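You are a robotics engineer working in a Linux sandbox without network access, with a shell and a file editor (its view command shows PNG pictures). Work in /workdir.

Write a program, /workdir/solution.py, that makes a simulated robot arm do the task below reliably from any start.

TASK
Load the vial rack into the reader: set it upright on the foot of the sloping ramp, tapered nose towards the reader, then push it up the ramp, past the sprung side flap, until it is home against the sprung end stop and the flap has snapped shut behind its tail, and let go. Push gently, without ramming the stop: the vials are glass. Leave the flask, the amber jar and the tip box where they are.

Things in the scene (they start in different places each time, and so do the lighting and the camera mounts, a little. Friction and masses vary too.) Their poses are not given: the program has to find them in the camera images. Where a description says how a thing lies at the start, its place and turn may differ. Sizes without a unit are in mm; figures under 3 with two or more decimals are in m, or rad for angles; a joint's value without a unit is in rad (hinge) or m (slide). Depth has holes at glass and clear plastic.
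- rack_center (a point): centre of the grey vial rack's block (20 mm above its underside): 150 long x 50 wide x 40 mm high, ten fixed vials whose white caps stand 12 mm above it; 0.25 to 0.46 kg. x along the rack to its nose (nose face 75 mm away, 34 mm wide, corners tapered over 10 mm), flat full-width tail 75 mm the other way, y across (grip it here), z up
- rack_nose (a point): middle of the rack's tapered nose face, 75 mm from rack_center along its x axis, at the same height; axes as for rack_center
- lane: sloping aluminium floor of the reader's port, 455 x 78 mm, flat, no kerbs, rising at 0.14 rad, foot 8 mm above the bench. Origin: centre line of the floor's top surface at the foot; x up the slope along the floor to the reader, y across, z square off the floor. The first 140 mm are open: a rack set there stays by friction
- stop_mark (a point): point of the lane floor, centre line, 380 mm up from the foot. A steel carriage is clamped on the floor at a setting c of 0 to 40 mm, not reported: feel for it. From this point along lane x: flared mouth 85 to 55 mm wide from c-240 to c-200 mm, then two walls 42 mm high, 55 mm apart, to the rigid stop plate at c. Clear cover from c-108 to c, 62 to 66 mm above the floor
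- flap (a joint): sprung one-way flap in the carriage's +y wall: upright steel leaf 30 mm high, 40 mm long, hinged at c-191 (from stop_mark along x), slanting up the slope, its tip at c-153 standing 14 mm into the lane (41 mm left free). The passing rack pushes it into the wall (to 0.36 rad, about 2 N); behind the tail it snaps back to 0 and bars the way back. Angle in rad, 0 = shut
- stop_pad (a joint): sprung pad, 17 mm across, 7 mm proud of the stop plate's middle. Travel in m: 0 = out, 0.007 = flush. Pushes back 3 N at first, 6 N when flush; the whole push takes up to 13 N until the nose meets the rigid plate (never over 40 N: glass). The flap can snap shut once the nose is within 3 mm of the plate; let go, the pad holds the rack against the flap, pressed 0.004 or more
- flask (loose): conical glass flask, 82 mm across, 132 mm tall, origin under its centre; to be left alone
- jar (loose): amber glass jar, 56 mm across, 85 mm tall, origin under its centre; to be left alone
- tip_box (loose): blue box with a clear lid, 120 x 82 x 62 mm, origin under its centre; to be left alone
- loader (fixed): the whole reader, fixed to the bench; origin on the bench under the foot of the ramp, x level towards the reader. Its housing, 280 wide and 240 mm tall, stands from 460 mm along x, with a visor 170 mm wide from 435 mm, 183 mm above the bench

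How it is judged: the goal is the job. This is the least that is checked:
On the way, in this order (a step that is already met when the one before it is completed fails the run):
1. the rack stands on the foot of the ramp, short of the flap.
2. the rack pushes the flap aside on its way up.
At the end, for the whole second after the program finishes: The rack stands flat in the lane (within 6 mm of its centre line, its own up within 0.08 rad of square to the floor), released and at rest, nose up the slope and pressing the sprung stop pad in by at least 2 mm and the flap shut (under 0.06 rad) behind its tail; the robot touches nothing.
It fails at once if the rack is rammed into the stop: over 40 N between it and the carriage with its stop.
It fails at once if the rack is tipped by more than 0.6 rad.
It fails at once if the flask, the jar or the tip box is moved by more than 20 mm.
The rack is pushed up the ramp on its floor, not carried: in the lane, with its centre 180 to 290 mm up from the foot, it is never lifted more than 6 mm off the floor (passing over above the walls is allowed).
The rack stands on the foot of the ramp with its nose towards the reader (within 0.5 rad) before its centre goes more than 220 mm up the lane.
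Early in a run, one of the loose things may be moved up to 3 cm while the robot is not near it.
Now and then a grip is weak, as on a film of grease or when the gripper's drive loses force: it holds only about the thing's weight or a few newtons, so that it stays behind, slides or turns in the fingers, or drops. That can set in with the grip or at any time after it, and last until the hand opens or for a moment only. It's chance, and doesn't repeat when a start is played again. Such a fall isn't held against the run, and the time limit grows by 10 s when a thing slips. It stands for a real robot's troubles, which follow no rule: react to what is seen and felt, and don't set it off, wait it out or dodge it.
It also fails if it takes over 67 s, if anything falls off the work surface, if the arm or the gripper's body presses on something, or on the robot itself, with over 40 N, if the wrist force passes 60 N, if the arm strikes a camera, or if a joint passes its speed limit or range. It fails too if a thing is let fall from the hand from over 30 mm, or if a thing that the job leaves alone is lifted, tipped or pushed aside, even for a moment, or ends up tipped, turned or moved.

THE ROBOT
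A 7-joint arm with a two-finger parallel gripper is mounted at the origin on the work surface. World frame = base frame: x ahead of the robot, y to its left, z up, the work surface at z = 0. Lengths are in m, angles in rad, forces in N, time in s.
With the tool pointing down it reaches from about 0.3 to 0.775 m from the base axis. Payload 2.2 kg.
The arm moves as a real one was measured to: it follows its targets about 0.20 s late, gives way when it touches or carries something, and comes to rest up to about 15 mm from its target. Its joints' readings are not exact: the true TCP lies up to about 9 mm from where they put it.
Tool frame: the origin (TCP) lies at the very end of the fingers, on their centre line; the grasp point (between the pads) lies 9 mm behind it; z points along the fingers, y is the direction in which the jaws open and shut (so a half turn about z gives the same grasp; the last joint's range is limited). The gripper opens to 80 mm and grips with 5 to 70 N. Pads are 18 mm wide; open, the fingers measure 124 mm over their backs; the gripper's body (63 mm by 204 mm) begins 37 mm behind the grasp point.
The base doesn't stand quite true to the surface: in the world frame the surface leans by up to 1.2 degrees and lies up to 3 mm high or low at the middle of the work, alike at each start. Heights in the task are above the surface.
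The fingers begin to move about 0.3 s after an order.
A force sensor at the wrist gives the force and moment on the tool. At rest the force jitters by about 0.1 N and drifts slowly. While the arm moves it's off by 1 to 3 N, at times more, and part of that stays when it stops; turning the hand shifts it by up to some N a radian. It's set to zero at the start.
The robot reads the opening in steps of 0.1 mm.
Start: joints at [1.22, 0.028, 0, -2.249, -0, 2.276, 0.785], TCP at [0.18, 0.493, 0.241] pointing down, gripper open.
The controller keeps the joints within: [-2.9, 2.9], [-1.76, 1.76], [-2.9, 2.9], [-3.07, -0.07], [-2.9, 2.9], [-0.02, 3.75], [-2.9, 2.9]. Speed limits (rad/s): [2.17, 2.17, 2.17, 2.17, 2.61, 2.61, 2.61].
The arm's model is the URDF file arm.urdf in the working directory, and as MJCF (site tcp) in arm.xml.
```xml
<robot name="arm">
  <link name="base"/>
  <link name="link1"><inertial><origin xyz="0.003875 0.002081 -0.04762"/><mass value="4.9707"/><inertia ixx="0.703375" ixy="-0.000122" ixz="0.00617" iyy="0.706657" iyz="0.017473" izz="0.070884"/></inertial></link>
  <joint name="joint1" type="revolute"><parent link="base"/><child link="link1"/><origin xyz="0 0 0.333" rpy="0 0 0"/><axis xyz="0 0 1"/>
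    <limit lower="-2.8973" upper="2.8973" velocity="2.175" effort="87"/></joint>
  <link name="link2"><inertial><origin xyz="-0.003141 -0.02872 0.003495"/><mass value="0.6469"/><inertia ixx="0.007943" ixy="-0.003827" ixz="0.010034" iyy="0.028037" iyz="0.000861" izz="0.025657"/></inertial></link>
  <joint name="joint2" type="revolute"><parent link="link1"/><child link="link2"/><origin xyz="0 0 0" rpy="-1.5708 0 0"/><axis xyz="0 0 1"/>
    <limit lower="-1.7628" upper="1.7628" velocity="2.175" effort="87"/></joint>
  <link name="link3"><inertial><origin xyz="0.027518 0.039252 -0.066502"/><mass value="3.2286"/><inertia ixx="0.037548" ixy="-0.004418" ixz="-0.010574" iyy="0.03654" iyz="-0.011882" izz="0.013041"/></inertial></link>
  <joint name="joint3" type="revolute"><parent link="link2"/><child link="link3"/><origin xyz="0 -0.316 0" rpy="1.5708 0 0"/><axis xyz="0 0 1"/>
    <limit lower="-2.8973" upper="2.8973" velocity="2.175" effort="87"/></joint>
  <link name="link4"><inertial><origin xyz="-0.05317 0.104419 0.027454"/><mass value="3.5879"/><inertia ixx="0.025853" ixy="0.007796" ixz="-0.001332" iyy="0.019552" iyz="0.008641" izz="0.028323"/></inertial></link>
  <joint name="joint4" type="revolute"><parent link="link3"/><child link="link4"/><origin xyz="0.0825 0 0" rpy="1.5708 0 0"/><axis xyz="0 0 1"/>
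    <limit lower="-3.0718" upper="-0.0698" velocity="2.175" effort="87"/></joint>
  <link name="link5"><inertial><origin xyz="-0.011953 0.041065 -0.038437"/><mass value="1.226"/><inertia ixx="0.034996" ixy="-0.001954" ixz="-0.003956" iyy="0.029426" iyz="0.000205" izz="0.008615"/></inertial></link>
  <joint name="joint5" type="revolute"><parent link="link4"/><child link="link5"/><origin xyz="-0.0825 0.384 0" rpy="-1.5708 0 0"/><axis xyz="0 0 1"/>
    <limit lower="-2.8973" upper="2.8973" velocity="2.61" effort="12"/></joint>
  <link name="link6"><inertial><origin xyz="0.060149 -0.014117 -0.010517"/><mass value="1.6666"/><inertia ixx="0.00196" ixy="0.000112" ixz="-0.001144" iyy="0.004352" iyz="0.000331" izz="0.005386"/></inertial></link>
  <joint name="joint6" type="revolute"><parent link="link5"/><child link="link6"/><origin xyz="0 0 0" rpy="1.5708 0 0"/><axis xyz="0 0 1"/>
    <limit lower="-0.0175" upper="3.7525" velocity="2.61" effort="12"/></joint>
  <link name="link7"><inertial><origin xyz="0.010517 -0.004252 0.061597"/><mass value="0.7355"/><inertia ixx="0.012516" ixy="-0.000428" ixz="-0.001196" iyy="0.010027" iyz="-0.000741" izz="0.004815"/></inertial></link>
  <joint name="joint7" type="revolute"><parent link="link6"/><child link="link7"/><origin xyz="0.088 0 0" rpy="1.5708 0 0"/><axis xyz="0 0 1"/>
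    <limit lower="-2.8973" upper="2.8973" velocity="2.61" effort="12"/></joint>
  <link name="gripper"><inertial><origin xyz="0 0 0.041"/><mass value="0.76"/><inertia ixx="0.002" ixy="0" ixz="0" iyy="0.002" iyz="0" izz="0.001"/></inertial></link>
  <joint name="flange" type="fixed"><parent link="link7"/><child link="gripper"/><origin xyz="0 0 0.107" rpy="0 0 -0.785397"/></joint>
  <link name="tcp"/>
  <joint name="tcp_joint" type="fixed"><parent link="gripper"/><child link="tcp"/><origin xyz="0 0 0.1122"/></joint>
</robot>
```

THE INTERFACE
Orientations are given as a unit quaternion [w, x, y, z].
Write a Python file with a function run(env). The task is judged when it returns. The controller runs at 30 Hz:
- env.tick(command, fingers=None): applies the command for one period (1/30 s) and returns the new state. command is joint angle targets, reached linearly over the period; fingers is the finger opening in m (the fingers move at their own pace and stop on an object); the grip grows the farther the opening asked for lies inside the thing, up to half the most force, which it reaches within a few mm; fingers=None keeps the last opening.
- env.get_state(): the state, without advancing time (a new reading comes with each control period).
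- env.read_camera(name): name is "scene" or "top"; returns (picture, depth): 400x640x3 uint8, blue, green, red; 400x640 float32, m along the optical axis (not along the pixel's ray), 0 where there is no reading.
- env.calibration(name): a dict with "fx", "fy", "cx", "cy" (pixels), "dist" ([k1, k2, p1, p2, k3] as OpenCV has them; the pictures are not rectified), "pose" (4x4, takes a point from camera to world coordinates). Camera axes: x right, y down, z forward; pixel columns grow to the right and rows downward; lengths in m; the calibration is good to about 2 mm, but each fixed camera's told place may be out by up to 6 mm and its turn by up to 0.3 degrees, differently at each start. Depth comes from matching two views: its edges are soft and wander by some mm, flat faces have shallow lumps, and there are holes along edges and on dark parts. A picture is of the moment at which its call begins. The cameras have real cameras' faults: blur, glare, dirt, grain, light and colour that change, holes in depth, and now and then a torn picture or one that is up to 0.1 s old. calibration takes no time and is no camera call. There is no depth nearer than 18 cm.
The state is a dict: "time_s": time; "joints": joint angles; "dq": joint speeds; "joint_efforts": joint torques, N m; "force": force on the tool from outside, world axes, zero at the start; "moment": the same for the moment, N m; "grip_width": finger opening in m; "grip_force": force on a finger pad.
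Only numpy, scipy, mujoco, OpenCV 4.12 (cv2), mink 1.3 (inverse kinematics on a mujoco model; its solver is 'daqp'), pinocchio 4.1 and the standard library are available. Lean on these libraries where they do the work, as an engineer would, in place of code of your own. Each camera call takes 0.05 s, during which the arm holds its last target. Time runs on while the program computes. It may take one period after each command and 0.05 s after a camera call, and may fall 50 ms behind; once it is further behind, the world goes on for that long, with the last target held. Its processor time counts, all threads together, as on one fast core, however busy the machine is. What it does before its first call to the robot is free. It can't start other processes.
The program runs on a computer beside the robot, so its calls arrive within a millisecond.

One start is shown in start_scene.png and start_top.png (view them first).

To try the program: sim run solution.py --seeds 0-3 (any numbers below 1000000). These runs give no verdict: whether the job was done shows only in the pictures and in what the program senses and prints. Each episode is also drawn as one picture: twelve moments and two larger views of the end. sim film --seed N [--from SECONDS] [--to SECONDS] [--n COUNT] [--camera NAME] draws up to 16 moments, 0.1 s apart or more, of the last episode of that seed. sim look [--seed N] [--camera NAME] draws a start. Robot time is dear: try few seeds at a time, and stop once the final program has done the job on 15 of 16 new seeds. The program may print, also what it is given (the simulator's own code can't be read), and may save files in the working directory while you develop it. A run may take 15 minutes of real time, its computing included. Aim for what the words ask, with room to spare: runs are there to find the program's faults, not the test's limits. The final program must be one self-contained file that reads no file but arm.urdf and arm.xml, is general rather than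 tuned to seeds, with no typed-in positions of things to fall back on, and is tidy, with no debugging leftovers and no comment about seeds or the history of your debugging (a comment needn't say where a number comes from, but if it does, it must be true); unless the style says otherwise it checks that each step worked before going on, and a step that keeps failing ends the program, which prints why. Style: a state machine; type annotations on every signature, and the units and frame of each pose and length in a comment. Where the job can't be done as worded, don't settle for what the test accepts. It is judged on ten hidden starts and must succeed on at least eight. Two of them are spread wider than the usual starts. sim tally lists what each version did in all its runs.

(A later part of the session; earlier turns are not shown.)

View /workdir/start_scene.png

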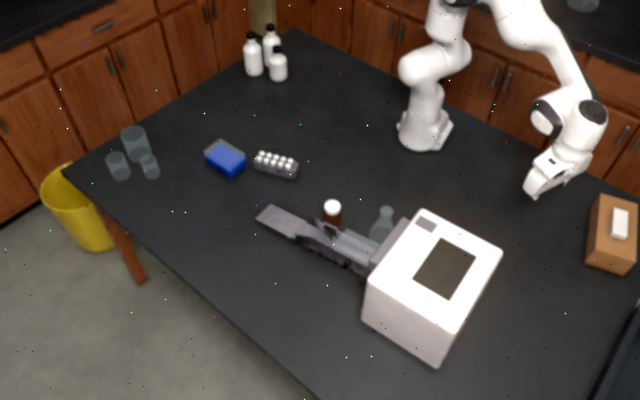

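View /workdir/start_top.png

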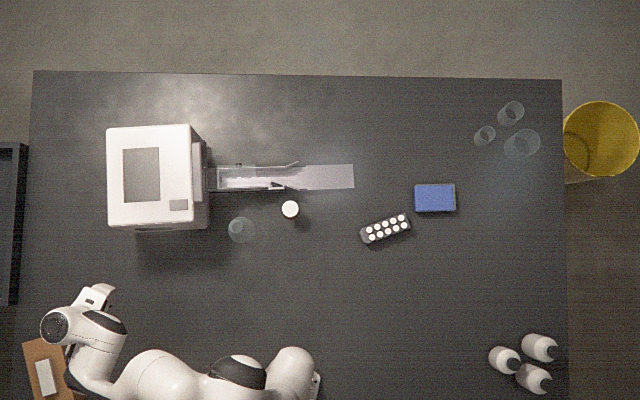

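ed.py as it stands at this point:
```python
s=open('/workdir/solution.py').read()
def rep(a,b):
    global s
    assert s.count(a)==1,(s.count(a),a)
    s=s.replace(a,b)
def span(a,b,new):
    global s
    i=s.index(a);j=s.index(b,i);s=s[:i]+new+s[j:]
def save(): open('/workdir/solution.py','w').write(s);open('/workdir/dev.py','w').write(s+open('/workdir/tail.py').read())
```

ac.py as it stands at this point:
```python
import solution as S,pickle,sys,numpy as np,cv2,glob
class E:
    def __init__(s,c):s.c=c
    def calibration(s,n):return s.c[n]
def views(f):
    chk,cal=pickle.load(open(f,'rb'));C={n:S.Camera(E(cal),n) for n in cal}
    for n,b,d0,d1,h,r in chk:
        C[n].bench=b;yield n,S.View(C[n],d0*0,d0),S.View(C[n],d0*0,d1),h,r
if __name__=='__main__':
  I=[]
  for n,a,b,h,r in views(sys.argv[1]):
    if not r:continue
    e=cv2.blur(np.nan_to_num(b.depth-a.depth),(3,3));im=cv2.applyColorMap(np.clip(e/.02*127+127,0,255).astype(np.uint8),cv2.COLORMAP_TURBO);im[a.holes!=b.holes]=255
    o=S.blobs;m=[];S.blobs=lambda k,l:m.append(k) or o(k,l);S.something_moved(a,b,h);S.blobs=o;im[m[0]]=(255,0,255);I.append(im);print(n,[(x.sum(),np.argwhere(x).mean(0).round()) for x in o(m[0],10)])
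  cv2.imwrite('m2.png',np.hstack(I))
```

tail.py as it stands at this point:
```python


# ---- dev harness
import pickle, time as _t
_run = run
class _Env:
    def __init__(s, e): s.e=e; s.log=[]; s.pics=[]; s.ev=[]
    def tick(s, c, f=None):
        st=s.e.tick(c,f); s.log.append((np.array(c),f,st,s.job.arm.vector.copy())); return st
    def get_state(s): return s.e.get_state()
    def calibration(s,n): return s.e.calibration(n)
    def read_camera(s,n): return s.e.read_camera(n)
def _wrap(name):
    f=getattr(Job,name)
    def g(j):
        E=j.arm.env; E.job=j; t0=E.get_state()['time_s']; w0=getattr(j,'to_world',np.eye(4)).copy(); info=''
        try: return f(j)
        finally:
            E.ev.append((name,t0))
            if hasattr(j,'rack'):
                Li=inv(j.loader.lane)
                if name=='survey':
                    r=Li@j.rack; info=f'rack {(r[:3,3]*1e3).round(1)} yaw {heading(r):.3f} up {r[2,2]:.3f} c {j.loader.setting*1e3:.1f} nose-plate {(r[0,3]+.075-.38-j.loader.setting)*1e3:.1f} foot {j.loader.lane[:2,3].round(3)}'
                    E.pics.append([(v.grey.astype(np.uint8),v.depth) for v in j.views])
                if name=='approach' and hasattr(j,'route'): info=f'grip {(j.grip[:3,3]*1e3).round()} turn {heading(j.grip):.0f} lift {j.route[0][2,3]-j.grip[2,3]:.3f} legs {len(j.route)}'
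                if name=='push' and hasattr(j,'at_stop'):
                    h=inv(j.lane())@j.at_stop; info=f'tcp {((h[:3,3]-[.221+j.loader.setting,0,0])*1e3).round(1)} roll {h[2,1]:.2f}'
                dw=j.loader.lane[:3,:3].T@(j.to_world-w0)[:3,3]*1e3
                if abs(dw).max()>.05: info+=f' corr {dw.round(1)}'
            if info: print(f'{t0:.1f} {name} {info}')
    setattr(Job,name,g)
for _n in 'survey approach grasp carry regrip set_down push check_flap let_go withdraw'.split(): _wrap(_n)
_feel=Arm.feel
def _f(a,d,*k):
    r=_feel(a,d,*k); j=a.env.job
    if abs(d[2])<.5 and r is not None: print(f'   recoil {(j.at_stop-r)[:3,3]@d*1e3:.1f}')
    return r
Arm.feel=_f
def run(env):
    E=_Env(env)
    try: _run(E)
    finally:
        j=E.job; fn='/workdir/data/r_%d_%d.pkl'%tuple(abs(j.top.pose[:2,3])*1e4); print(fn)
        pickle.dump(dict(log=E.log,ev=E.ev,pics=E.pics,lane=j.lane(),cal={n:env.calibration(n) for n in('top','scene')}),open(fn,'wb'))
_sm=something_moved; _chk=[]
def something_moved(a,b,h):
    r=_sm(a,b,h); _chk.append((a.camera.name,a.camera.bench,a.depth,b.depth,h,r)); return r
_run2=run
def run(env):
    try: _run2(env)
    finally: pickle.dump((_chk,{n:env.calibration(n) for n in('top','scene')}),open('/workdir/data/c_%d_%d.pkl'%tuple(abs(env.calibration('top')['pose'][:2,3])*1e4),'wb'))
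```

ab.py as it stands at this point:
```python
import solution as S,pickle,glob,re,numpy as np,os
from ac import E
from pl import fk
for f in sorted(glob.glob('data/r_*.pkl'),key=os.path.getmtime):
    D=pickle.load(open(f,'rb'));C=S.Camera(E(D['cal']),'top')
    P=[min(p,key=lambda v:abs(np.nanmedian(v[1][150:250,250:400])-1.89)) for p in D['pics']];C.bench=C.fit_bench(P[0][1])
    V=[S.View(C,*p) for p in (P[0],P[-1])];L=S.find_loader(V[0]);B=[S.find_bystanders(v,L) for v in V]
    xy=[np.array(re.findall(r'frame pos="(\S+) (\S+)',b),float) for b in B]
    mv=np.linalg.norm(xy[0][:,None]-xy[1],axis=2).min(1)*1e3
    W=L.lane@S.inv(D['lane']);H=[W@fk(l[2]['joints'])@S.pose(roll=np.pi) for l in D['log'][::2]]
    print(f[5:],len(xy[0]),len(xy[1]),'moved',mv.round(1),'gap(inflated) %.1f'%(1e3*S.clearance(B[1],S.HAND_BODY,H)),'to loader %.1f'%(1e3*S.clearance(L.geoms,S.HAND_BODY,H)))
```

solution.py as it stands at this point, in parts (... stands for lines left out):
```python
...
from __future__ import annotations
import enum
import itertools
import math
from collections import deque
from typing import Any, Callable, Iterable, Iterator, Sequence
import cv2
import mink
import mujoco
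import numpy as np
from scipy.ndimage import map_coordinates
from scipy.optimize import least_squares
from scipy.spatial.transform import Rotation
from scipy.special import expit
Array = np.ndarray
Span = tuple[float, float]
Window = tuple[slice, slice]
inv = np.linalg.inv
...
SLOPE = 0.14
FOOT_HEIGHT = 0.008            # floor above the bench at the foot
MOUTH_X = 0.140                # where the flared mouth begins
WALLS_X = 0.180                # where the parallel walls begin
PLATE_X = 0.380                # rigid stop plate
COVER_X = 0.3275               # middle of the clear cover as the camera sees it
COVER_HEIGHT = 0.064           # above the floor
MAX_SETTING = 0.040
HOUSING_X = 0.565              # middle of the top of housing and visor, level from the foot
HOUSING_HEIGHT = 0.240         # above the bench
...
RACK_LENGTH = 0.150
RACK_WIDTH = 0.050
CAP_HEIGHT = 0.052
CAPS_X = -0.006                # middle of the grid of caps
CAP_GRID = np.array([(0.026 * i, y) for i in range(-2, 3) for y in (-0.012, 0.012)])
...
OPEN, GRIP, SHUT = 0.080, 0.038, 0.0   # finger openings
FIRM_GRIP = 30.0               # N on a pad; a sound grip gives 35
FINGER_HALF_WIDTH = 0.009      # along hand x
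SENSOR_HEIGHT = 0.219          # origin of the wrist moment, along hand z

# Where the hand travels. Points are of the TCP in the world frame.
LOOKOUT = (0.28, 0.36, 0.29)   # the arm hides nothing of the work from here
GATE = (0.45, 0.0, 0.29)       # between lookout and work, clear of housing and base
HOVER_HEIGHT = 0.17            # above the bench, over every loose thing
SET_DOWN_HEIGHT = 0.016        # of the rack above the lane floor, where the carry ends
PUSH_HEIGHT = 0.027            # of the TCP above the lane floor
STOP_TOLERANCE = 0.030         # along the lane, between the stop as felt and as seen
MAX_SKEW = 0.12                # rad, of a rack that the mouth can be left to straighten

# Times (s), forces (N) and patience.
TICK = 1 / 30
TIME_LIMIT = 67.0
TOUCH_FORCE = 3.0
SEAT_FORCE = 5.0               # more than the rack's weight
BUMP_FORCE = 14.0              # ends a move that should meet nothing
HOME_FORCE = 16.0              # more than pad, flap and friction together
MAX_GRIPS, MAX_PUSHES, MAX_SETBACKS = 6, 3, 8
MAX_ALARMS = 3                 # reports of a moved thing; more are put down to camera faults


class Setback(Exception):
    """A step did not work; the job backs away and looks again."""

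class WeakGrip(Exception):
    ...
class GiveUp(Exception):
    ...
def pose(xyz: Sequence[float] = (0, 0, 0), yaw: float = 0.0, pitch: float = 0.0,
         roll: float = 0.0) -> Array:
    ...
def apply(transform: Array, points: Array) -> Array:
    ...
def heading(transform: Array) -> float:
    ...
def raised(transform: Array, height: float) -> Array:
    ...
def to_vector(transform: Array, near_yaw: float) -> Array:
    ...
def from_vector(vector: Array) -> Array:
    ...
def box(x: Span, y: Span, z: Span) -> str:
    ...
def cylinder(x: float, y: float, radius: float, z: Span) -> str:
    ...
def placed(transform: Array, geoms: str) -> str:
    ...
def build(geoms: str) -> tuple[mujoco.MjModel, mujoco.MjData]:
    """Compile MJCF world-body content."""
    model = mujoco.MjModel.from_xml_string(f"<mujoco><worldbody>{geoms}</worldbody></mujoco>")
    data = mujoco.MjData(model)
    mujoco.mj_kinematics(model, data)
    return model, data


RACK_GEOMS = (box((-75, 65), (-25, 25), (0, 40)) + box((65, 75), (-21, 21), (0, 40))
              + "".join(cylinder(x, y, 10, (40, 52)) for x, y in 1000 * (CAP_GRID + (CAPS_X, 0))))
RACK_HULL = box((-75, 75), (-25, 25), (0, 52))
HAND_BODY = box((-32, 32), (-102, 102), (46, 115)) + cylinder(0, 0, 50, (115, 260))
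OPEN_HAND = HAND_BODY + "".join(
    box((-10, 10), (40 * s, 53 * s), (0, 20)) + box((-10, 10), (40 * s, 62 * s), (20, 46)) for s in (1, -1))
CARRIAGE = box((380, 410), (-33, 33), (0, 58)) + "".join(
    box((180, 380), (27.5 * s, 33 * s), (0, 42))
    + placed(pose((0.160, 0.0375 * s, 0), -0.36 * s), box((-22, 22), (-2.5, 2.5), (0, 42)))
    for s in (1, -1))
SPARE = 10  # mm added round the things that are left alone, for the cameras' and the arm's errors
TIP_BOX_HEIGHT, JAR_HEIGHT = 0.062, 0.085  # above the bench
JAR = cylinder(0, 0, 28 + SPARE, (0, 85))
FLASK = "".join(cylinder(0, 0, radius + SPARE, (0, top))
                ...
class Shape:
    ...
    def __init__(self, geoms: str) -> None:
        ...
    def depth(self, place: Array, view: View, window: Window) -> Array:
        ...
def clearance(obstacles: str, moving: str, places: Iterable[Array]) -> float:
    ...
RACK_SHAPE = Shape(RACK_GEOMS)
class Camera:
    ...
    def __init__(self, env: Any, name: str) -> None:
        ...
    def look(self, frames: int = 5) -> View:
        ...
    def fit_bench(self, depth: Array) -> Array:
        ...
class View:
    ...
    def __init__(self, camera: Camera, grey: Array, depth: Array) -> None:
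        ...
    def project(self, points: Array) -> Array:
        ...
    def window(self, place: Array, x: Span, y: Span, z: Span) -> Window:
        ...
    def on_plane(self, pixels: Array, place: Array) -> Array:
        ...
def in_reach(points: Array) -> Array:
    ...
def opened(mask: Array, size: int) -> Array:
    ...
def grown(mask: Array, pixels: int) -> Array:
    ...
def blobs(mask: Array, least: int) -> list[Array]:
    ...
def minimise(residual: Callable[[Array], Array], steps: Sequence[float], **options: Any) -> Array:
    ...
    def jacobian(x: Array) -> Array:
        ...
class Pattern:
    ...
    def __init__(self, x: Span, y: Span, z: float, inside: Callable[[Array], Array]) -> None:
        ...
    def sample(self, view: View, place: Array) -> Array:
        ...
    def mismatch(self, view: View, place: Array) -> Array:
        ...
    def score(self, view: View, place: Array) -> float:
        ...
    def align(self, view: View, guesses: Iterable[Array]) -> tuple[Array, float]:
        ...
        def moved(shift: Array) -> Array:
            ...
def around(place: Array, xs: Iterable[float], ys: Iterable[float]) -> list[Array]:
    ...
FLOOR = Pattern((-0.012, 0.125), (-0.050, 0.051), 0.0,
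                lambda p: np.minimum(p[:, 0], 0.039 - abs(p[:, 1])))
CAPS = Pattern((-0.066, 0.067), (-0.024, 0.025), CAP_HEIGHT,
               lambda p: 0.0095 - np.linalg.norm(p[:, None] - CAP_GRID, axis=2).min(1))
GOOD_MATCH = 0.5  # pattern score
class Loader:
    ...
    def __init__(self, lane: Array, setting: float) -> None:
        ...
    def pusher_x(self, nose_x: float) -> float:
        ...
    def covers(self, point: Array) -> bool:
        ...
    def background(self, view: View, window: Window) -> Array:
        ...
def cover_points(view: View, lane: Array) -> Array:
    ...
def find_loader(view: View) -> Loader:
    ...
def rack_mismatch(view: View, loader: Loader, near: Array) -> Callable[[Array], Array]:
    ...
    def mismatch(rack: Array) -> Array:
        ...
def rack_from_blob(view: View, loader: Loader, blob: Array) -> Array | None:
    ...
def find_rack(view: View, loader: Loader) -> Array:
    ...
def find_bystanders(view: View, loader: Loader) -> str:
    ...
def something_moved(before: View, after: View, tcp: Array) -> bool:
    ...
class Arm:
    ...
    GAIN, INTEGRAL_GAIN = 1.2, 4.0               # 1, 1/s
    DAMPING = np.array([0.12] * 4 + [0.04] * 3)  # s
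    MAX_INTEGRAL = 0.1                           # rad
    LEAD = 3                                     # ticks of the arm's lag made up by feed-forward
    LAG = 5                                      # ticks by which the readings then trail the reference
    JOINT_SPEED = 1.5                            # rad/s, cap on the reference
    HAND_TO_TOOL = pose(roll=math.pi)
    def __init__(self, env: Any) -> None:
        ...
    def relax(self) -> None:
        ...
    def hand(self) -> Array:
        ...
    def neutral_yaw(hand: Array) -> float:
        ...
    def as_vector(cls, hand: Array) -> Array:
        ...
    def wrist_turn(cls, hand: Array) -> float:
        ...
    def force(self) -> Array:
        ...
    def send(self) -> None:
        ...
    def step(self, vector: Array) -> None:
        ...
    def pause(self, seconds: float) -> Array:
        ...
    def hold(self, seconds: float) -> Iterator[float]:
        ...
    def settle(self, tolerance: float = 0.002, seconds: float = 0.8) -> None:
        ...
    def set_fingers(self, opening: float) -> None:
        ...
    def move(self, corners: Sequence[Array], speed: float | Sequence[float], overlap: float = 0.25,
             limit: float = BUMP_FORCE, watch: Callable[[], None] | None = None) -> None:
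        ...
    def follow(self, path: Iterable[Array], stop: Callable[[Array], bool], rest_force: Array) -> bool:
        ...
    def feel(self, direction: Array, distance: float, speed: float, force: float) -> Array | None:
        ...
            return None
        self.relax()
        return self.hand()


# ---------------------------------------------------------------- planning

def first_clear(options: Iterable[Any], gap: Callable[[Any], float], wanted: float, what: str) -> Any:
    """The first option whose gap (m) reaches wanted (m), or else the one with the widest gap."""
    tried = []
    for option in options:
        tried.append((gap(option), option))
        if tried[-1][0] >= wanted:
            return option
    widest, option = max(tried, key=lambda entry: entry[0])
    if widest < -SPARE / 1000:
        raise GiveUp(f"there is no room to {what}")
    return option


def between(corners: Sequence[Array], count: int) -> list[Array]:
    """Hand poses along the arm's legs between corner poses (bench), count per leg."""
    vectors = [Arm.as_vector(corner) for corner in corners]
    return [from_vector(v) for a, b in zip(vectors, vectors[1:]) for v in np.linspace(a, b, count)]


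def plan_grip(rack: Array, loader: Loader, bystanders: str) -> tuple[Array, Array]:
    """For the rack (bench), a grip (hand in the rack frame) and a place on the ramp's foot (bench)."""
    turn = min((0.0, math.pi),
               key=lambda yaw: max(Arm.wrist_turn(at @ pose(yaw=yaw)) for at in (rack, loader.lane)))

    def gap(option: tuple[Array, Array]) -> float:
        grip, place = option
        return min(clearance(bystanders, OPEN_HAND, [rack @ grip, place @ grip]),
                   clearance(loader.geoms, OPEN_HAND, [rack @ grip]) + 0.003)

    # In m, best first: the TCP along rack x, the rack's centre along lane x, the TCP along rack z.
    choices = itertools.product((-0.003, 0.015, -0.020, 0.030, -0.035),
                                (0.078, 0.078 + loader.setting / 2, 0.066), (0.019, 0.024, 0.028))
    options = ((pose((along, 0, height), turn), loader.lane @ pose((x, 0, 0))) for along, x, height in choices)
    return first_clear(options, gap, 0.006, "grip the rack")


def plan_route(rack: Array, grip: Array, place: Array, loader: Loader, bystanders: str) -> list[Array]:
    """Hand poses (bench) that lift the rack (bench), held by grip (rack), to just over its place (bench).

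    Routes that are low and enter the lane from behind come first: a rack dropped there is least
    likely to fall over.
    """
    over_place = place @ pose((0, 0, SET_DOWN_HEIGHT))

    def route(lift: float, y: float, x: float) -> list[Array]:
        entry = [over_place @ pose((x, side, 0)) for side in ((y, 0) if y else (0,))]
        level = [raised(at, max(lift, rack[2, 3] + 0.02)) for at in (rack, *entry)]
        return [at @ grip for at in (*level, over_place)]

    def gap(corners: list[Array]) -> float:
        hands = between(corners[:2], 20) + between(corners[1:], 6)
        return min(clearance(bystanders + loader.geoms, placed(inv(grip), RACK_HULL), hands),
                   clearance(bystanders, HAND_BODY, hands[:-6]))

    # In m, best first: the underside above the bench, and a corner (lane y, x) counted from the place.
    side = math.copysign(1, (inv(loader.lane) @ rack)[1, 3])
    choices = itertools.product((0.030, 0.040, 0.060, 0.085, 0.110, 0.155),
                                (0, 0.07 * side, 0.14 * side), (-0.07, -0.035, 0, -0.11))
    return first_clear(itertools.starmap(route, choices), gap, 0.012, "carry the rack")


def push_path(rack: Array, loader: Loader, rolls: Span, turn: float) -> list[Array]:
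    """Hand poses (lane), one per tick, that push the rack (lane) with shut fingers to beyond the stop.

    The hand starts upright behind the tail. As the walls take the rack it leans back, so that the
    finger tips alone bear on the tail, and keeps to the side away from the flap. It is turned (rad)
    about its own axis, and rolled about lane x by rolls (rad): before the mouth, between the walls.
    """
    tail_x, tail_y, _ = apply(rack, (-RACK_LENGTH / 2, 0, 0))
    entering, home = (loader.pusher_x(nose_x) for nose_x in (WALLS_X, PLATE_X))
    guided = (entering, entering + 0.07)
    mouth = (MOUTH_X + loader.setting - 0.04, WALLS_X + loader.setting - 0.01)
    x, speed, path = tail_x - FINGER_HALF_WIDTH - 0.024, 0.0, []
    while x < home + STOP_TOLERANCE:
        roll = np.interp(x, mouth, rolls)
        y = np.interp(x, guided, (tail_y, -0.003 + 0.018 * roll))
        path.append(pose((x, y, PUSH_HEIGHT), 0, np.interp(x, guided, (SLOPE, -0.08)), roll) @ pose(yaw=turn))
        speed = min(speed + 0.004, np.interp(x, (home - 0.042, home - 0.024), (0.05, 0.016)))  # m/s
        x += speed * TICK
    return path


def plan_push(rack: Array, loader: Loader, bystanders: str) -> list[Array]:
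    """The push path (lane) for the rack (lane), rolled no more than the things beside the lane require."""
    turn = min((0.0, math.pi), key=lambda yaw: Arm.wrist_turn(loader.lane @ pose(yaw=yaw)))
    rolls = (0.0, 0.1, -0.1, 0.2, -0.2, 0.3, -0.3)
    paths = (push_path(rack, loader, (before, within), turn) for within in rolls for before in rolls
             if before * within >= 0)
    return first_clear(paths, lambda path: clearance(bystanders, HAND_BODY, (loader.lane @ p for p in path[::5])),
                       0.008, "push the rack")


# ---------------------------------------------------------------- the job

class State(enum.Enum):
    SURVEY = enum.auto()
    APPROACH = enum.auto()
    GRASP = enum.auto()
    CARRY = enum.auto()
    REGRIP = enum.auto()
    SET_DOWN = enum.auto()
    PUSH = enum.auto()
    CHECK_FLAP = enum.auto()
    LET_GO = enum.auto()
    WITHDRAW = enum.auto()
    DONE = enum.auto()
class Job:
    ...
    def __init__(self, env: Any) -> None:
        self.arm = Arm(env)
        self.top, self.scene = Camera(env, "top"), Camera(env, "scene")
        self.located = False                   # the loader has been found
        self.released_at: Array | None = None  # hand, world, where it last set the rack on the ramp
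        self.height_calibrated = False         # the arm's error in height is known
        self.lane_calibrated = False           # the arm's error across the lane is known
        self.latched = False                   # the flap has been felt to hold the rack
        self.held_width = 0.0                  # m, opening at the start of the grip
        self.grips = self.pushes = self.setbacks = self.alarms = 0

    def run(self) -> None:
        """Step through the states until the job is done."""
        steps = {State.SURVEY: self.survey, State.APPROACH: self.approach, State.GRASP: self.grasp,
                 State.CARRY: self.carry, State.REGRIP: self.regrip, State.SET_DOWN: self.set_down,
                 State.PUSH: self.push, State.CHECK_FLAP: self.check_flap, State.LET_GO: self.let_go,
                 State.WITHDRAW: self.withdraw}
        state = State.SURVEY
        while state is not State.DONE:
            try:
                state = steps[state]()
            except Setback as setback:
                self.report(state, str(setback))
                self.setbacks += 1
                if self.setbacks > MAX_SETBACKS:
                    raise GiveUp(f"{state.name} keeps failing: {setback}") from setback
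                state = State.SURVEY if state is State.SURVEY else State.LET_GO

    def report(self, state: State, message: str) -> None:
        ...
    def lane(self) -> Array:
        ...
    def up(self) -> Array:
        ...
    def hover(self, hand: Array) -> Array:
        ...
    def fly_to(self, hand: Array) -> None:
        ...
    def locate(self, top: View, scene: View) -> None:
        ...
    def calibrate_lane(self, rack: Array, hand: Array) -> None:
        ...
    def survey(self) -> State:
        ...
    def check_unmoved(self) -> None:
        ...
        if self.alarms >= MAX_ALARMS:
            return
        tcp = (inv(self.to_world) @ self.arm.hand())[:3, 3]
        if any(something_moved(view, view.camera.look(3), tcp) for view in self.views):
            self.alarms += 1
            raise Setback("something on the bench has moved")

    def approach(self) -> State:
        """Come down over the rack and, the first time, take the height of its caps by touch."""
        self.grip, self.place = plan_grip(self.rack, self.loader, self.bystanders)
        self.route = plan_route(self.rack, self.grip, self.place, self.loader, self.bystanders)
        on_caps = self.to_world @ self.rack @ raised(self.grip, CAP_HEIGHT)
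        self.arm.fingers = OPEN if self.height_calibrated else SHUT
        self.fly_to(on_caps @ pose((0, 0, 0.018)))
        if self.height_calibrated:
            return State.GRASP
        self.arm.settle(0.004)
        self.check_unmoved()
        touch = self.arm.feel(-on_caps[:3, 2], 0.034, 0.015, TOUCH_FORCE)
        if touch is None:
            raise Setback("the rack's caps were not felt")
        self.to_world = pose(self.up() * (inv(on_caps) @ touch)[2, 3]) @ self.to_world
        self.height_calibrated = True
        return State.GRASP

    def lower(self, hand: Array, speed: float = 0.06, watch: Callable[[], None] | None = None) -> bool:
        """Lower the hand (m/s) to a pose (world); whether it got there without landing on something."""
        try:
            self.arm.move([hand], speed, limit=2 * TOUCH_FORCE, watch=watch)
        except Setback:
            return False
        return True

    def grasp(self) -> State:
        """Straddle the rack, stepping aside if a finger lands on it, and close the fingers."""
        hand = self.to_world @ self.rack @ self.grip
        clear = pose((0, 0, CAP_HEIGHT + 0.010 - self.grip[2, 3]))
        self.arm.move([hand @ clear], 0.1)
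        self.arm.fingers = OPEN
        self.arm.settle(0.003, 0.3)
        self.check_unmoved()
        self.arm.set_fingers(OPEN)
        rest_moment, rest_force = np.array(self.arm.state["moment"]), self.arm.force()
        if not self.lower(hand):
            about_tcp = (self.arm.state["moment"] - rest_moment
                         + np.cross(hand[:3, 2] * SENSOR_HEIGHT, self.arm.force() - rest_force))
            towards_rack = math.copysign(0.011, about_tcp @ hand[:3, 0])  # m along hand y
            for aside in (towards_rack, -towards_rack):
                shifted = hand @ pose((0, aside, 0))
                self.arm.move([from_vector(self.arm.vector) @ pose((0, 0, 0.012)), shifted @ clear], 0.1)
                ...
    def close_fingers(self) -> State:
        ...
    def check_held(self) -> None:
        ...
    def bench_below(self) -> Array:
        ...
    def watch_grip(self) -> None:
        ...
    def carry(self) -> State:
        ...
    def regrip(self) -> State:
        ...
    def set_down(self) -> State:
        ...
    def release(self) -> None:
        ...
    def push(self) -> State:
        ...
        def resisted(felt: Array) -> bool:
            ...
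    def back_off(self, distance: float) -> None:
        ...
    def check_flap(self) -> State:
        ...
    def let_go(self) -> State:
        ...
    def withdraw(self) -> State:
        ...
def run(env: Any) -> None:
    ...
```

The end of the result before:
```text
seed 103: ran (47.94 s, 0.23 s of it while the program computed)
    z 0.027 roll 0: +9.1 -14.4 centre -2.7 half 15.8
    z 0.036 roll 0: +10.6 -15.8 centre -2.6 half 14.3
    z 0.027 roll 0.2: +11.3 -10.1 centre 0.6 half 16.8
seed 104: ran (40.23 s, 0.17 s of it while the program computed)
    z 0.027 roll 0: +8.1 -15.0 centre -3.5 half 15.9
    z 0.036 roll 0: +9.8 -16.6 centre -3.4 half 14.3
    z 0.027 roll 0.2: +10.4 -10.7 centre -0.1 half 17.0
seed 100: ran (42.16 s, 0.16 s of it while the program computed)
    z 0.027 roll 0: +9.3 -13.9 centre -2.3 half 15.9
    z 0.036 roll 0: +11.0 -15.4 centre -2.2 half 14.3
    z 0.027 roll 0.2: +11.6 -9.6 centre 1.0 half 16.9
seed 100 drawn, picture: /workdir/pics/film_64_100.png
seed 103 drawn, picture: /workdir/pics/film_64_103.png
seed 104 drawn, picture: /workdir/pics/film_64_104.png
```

```bash
cd /workdir; python - <<'E'
from ed import rep,span,save
rep("(tail_y, -0.003 + 0.018 * roll)","(tail_y, PUSH_Y + 0.010 * roll)")
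rep("STOP_TOLERANCE =","PUSH_Y = -0.0075               # of the TCP across the lane, between the flap's tip and the far wall\nSTOP_TOLERANCE =")
span("OPEN_HAND = HAND_BODY","CARRIAGE = ",'''OPEN_HAND = HAND_BODY + "".join(
    box((-10, 10), (40 * s, 56 * s), (0, 18)) + box((-10, 10), (40 * s, 62 * s), (18, 46)) for s in (1, -1))
SHUT_HAND = HAND_BODY + box((-10, 10), (-16, 16), (0, 18)) + box((-10, 10), (-22, 22), (18, 46))
''')
span("def first_clear","def between",'''def first_clear(options: Iterable[Any], gap: Callable[[Any], float], wanted: float) -> tuple[float, Any]:
    """The first option whose gap (m) reaches wanted (m), or else the widest; the gap and the option."""
    tried = []
    for option in options:
        tried.append((gap(option), option))
        if tried[-1][0] >= wanted:
            break
    return max(tried, key=lambda entry: entry[0])


def with_room(plan: tuple[float, Any], what: str) -> Any:
    """The option of a plan from first_clear, unless its gap (m) means a sure collision."""
    gap, option = plan
    if gap < -SPARE / 1000:
        raise GiveUp(f"there is no room to {what}")
    return option


''')
rep('''bystanders: str) -> tuple[Array, Array]:
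    """For the rack (bench), a grip (hand in the rack frame) and a place on the ramp's foot (bench)."""''','''bystanders: str) -> tuple[float, tuple[Array, Array]]:
    """For the rack (bench): the gap (m) left by a grip (hand in the rack frame) and a place on the ramp (bench)."""''')
rep('''    return first_clear(options, gap, 0.006, "grip the rack")
''','''    return first_clear(options, gap, 0.006)


def plan_nudge(rack: Array, loader: Loader, bystanders: str) -> tuple[Array, Array] | None:
    """First and last hand pose (bench) of the shortest lengthwise push after which the rack (bench) can be gripped."""
    if abs(rack[2, 3]) > 0.002:
        return None
    turn = min((0.0, math.pi), key=lambda yaw: Arm.wrist_turn(rack @ pose(yaw=yaw)))
    least_gap = min(0.004, clearance(bystanders, RACK_HULL, [rack]) - 0.001)
    contact = RACK_LENGTH / 2 + FINGER_HALF_WIDTH  # m along rack x, from its centre to the TCP
    for distance, way in itertools.product((0.04, 0.06, 0.08, 0.10, 0.13), (1, -1)):
        slide = [rack @ pose((way * x, 0, 0)) for x in np.linspace(0, distance, 8)]
        if (clearance(bystanders, RACK_HULL, slide) < least_gap or clearance(loader.geoms, RACK_HULL, slide) < 0.015
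                or plan_grip(slide[-1], loader, bystanders)[0] < 0.003):
            continue
        strokes = ((rack @ pose((-way * (contact + 0.02), y, PUSH_HEIGHT), turn),
                    slide[-1] @ pose((-way * contact, y, PUSH_HEIGHT), turn)) for y in (0, 0.005, -0.005))
        gap, stroke = first_clear(
            strokes, lambda ends: clearance(bystanders + loader.geoms, SHUT_HAND, between(ends, 12)), 0.006)
        if gap > -0.003:
            return stroke
    return None
''')
rep('''    return first_clear(itertools.starmap(route, choices), gap, 0.012, "carry the rack")''','''    return with_room(first_clear(itertools.starmap(route, choices), gap, 0.012), "carry the rack")''')
span("    return first_clear(paths, lambda","# ---------------------------------------------------------------- the job",'''
    def gap(path: list[Array]) -> float:
        return clearance(bystanders, HAND_BODY, (loader.lane @ hand for hand in path[::5]))

    return with_room(first_clear(paths, gap, 0.008), "push the rack")


''')
rep("    GRASP = enum.auto()\n","    NUDGE = enum.auto()\n    GRASP = enum.auto()\n")
span("        steps = {State","        state = State.SURVEY\n",'''        steps = {State.SURVEY: self.survey, State.APPROACH: self.approach, State.NUDGE: self.nudge,
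                 State.GRASP: self.grasp, State.CARRY: self.carry, State.REGRIP: self.regrip,
                 State.SET_DOWN: self.set_down, State.PUSH: self.push, State.CHECK_FLAP: self.check_flap,
                 State.LET_GO: self.let_go, State.WITHDRAW: self.withdraw}
''')
rep('''        self.grips = self.pushes = self.setbacks''','''        self.stroke: tuple[Array, Array] | None = None  # hand, bench, at the ends of a planned nudge
        self.nudges = self.grips = self.pushes = self.setbacks''')
rep("MAX_GRIPS, MAX_PUSHES, MAX_SETBACKS = 6, 3, 8","MAX_NUDGES, MAX_GRIPS, MAX_PUSHES, MAX_SETBACKS = 2, 6, 3, 8")
span("    def approach","    def lower",'''    def approach(self) -> State:
        """Plan how to take the rack, come down over it and, the first time, feel the height of its caps."""
        scene = (self.loader, self.bystanders)
        plan = plan_grip(self.rack, *scene)
        gap, (self.grip, self.place) = plan
        self.stroke = plan_nudge(self.rack, *scene) if gap < 0 and self.nudges < MAX_NUDGES else None
        if self.stroke is None:
            self.route = plan_route(self.rack, *with_room(plan, "grip the rack"), *scene)
            on_caps = self.to_world @ self.rack @ raised(self.grip, CAP_HEIGHT)
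        else:
            on_caps = self.to_world @ pose((*self.rack[:2, 3], CAP_HEIGHT), heading(self.stroke[0]))
        self.arm.fingers = OPEN if self.height_calibrated and self.stroke is None else SHUT
        self.fly_to(on_caps @ pose((0, 0, 0.018)))
        if not self.height_calibrated:
            self.arm.settle(0.004)
            self.check_unmoved()
            touch = self.arm.feel(-on_caps[:3, 2], 0.034, 0.015, TOUCH_FORCE)
            if touch is None:
                raise Setback("the rack's caps were not felt")
            self.to_world = pose(self.up() * (inv(on_caps) @ touch)[2, 3]) @ self.to_world
            self.height_calibrated = True
        return State.GRASP if self.stroke is None else State.NUDGE

    def nudge(self) -> State:
        """Slide a rack that is hemmed in out along its length with shut fingers; the next survey checks it."""
        self.nudges += 1
        self.report(State.NUDGE, "there is no room for the fingers beside the rack")
        first, last = self.stroke
        here = inv(self.to_world) @ from_vector(self.arm.vector)
        self.arm.move([self.to_world @ raised(hand, CAP_HEIGHT + 0.022) for hand in (here, first)], 0.2, overlap=0.1)
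        self.arm.settle()
        if not self.lower(self.to_world @ first, 0.1):
            raise Setback("the fingers did not get down at the rack's end")
        self.arm.move([self.to_world @ last], 0.08)
        self.arm.move([self.to_world @ between([last, first], 7)[1]], 0.08)
        return State.WITHDRAW

''')
t=open('tail.py').read().replace("approach grasp carry","approach nudge grasp carry");open('tail.py','w').write(t)
save()
E
awk 'length>120' solution.py
cat > ab3.py <<'E'
import solution as S,pickle,glob,numpy as np,os,time
from ac import E
for f in sorted(glob.glob('data/r_*.pkl'),key=os.path.getmtime):
    D=pickle.load(open(f,'rb'));C=S.Camera(E(D['cal']),'top')
    P=[min(p,key=lambda v:abs(np.nanmedian(v[1][150:250,250:400])-1.89)) for p in D['pics']];C.bench=C.fit_bench(P[0][1]);L=S.find_loader(S.View(C,*P[0]))
    for p in P[:2]:
        v=S.View(C,*p);r=S.find_rack(v,L);B=S.find_bystanders(v,L)
        if abs(r[2,3])>.002:continue
        t=time.process_time();g=S.plan_grip(r,L,B)[0]
        if g<.006:
            n=S.plan_nudge(r,L,B);print(f,round(g*1e3,1),None if n is None else [((S.inv(r)@h)[:2,3]*1e3).round() for h in n],round(time.process_time()-t,2))
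E
python ab3.py; sim run dev.py --seeds 106,103,104,2 | grep -v drawn
```

```text
data/r_3056_911.pkl -5.5 [array([-104.,    0.]), array([-44.,   0.])] 0.14
data/r_2915_955.pkl -8.3 [array([-104.,    0.]), array([-44.,   0.])] 0.19
data/r_2915_955.pkl -27.9 [array([-104.,    5.]), array([-44.,   5.])] 0.19
seed 106: ran (57.32 s, 0.87 s of it while the program computed)
  peaks (forces smoothed over 0.04 s; joint_speed as a share of its limit): {'wrist_N': 19.78, 'joint_speed': 0.59}
  printed:
    0.0 survey rack [-146.3  133.4   12.2] yaw 0.072 up 0.990 c 37.6 nose-plate -488.9 foot [ 0.593 -0.21 ] corr [-1.2  1.5 -3.8]
    4.3 s, APPROACH: something on the bench has moved
    7.5 survey rack [-154.8  108.2   13.4] yaw 0.074 up 0.990 c 37.6 nose-plate -497.4 foot [ 0.593 -0.21 ]
    8.0 approach  corr [-0.  -0.  -0.1]
    13.0 s, NUDGE: there is no room for the fingers beside the rack
    21.3 survey rack [-111.5  113.3    7.3] yaw 0.057 up 0.990 c 37.6 nose-plate -454.1 foot [ 0.593 -0.21 ]
    21.8 approach grip [30.  0. 24.] turn 0 lift 0.085 legs 3
    32.6 set_down  corr [0.1 0.  0.9]
    37.6 survey rack [79.4  3.6 -0. ] yaw -0.008 up 1.000 c 37.6 nose-plate -263.2 foot [ 0.593 -0.21 ] corr [ 0.  -2.5  0. ]
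    38.1 push tcp [-2.1 -7.2 27.5] roll -0.00
       recoil 4.1
    52.9 s, CHECK_FLAP: the flap holds the rack after 4.1 mm of recoil
    55.5 survey rack [340.   -2.9   0. ] yaw -0.006 up 1.000 c 37.6 nose-plate -2.6 foot [ 0.593 -0.21 ]
    The rack is home with the flap shut behind it.
    /workdir/data/r_2915_955.pkl
seed 103: ran (45.09 s, 0.38 s of it while the program computed)
  peaks (forces smoothed over 0.04 s; joint_speed as a share of its limit): {'wrist_N': 19.86, 'joint_speed': 0.59}
  printed:
    0.0 survey rack [-141.1  222.6   12.3] yaw -0.060 up 0.990 c 34.9 nose-plate -481.0 foot [ 0.603 -0.163] corr [-12.    4.6 -11.5]
    0.7 approach grip [-3.  0. 24.] turn 0 lift 0.030 legs 4
    4.2 s, APPROACH: something on the bench has moved
    7.4 survey rack [-150.3  236.9   13.6] yaw -0.061 up 0.990 c 34.9 nose-plate -490.2 foot [ 0.603 -0.163]
    7.9 approach grip [-3.  0. 19.] turn 0 lift 0.030 legs 4 corr [1.  0.1 7.3]
    20.8 set_down  corr [0.2 0.  1.2]
    25.7 survey rack [81.5  0.7  0. ] yaw -0.011 up 1.000 c 34.9 nose-plate -258.3 foot [ 0.603 -0.163] corr [-0.   0.1 -0. ]
    26.2 push tcp [-5.8 -6.6 27.6] roll 0.10
       recoil 4.1
    40.6 s, CHECK_FLAP: the flap holds the rack after 4.1 mm of recoil
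    43.2 survey rack [337.7  -2.    0. ] yaw 0.001 up 1.000 c 34.9 nose-plate -2.2 foot [ 0.603 -0.163]
    The rack is home with the flap shut behind it.
    /workdir/data/r_2829_789.pkl
seed 104: ran (37.16 s, 0.26 s of it while the program computed)
  peaks (forces smoothed over 0.04 s; joint_speed as a share of its limit): {'wrist_N': 19.49, 'joint_speed': 0.58}
  printed:
    0.0 survey rack [ 43.2 141.8 -14.1] yaw 0.666 up 0.990 c 15.4 nose-plate -277.2 foot [ 0.603 -0.216] corr [-4.9 -2.8 -8.5]
    0.7 approach grip [-3.  0. 19.] turn 0 lift 0.030 legs 3 corr [0.6 0.  4.7]
    12.9 set_down  corr [0.3 0.  2.2]
    17.9 survey rack [78.4  7.5 -0. ] yaw -0.006 up 1.000 c 15.4 nose-plate -242.1 foot [ 0.603 -0.216] corr [ 0.  -6.4  0.1]
    18.4 push tcp [-6.6 -7.  27.6] roll -0.00
       recoil 4.1
    32.5 s, CHECK_FLAP: the flap holds the rack after 4.1 mm of recoil
    35.3 survey rack [317.5  -3.1   0. ] yaw -0.008 up 1.000 c 15.4 nose-plate -2.9 foot [ 0.603 -0.216]
    The rack is home with the flap shut behind it.
    /workdir/data/r_2749_910.pkl
seed 2: ran (45.83 s, 0.51 s of it while the program computed)
  peaks (forces smoothed over 0.04 s; joint_speed as a share of its limit): {'wrist_N': 18.58, 'joint_speed': 0.6}
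  printed:
    0.0 survey rack [-212.8  111.5   21.8] yaw 0.136 up 0.990 c 23.8 nose-plate -541.7 foot [ 0.601 -0.15 ] corr [-1.8  3.9 -3.3]
    0.7 approach grip [-3.  0. 24.] turn 0 lift 0.030 legs 4
    4.2 s, APPROACH: something on the bench has moved
    7.3 survey rack [-201.1   98.1   20.2] yaw 0.137 up 0.990 c 23.8 nose-plate -529.9 foot [ 0.601 -0.15 ]
    7.8 approach grip [-20.   0.  28.] turn 0 lift 0.085 legs 3 corr [0.  0.  0.4]
    21.6 set_down  corr [0.1 0.  0.7]
    26.5 survey rack [78.1  4.1  0. ] yaw -0.021 up 1.000 c 23.8 nose-plate -250.8 foot [ 0.601 -0.15 ] corr [ 0.  -3.7  0. ]
    27.0 push tcp [-7.2 -7.4 27.1] roll -0.00
       recoil 4.0
    41.2 s, CHECK_FLAP: the flap holds the rack after 4.0 mm of recoil
    44.0 survey rack [325.7  -2.9  -0. ] yaw -0.005 up 1.000 c 23.8 nose-plate -3.1 foot [ 0.601 -0.15 ]
    The rack is home with the flap shut behind it.
    /workdir/data/r_2728_1048.pkl
4 run
```

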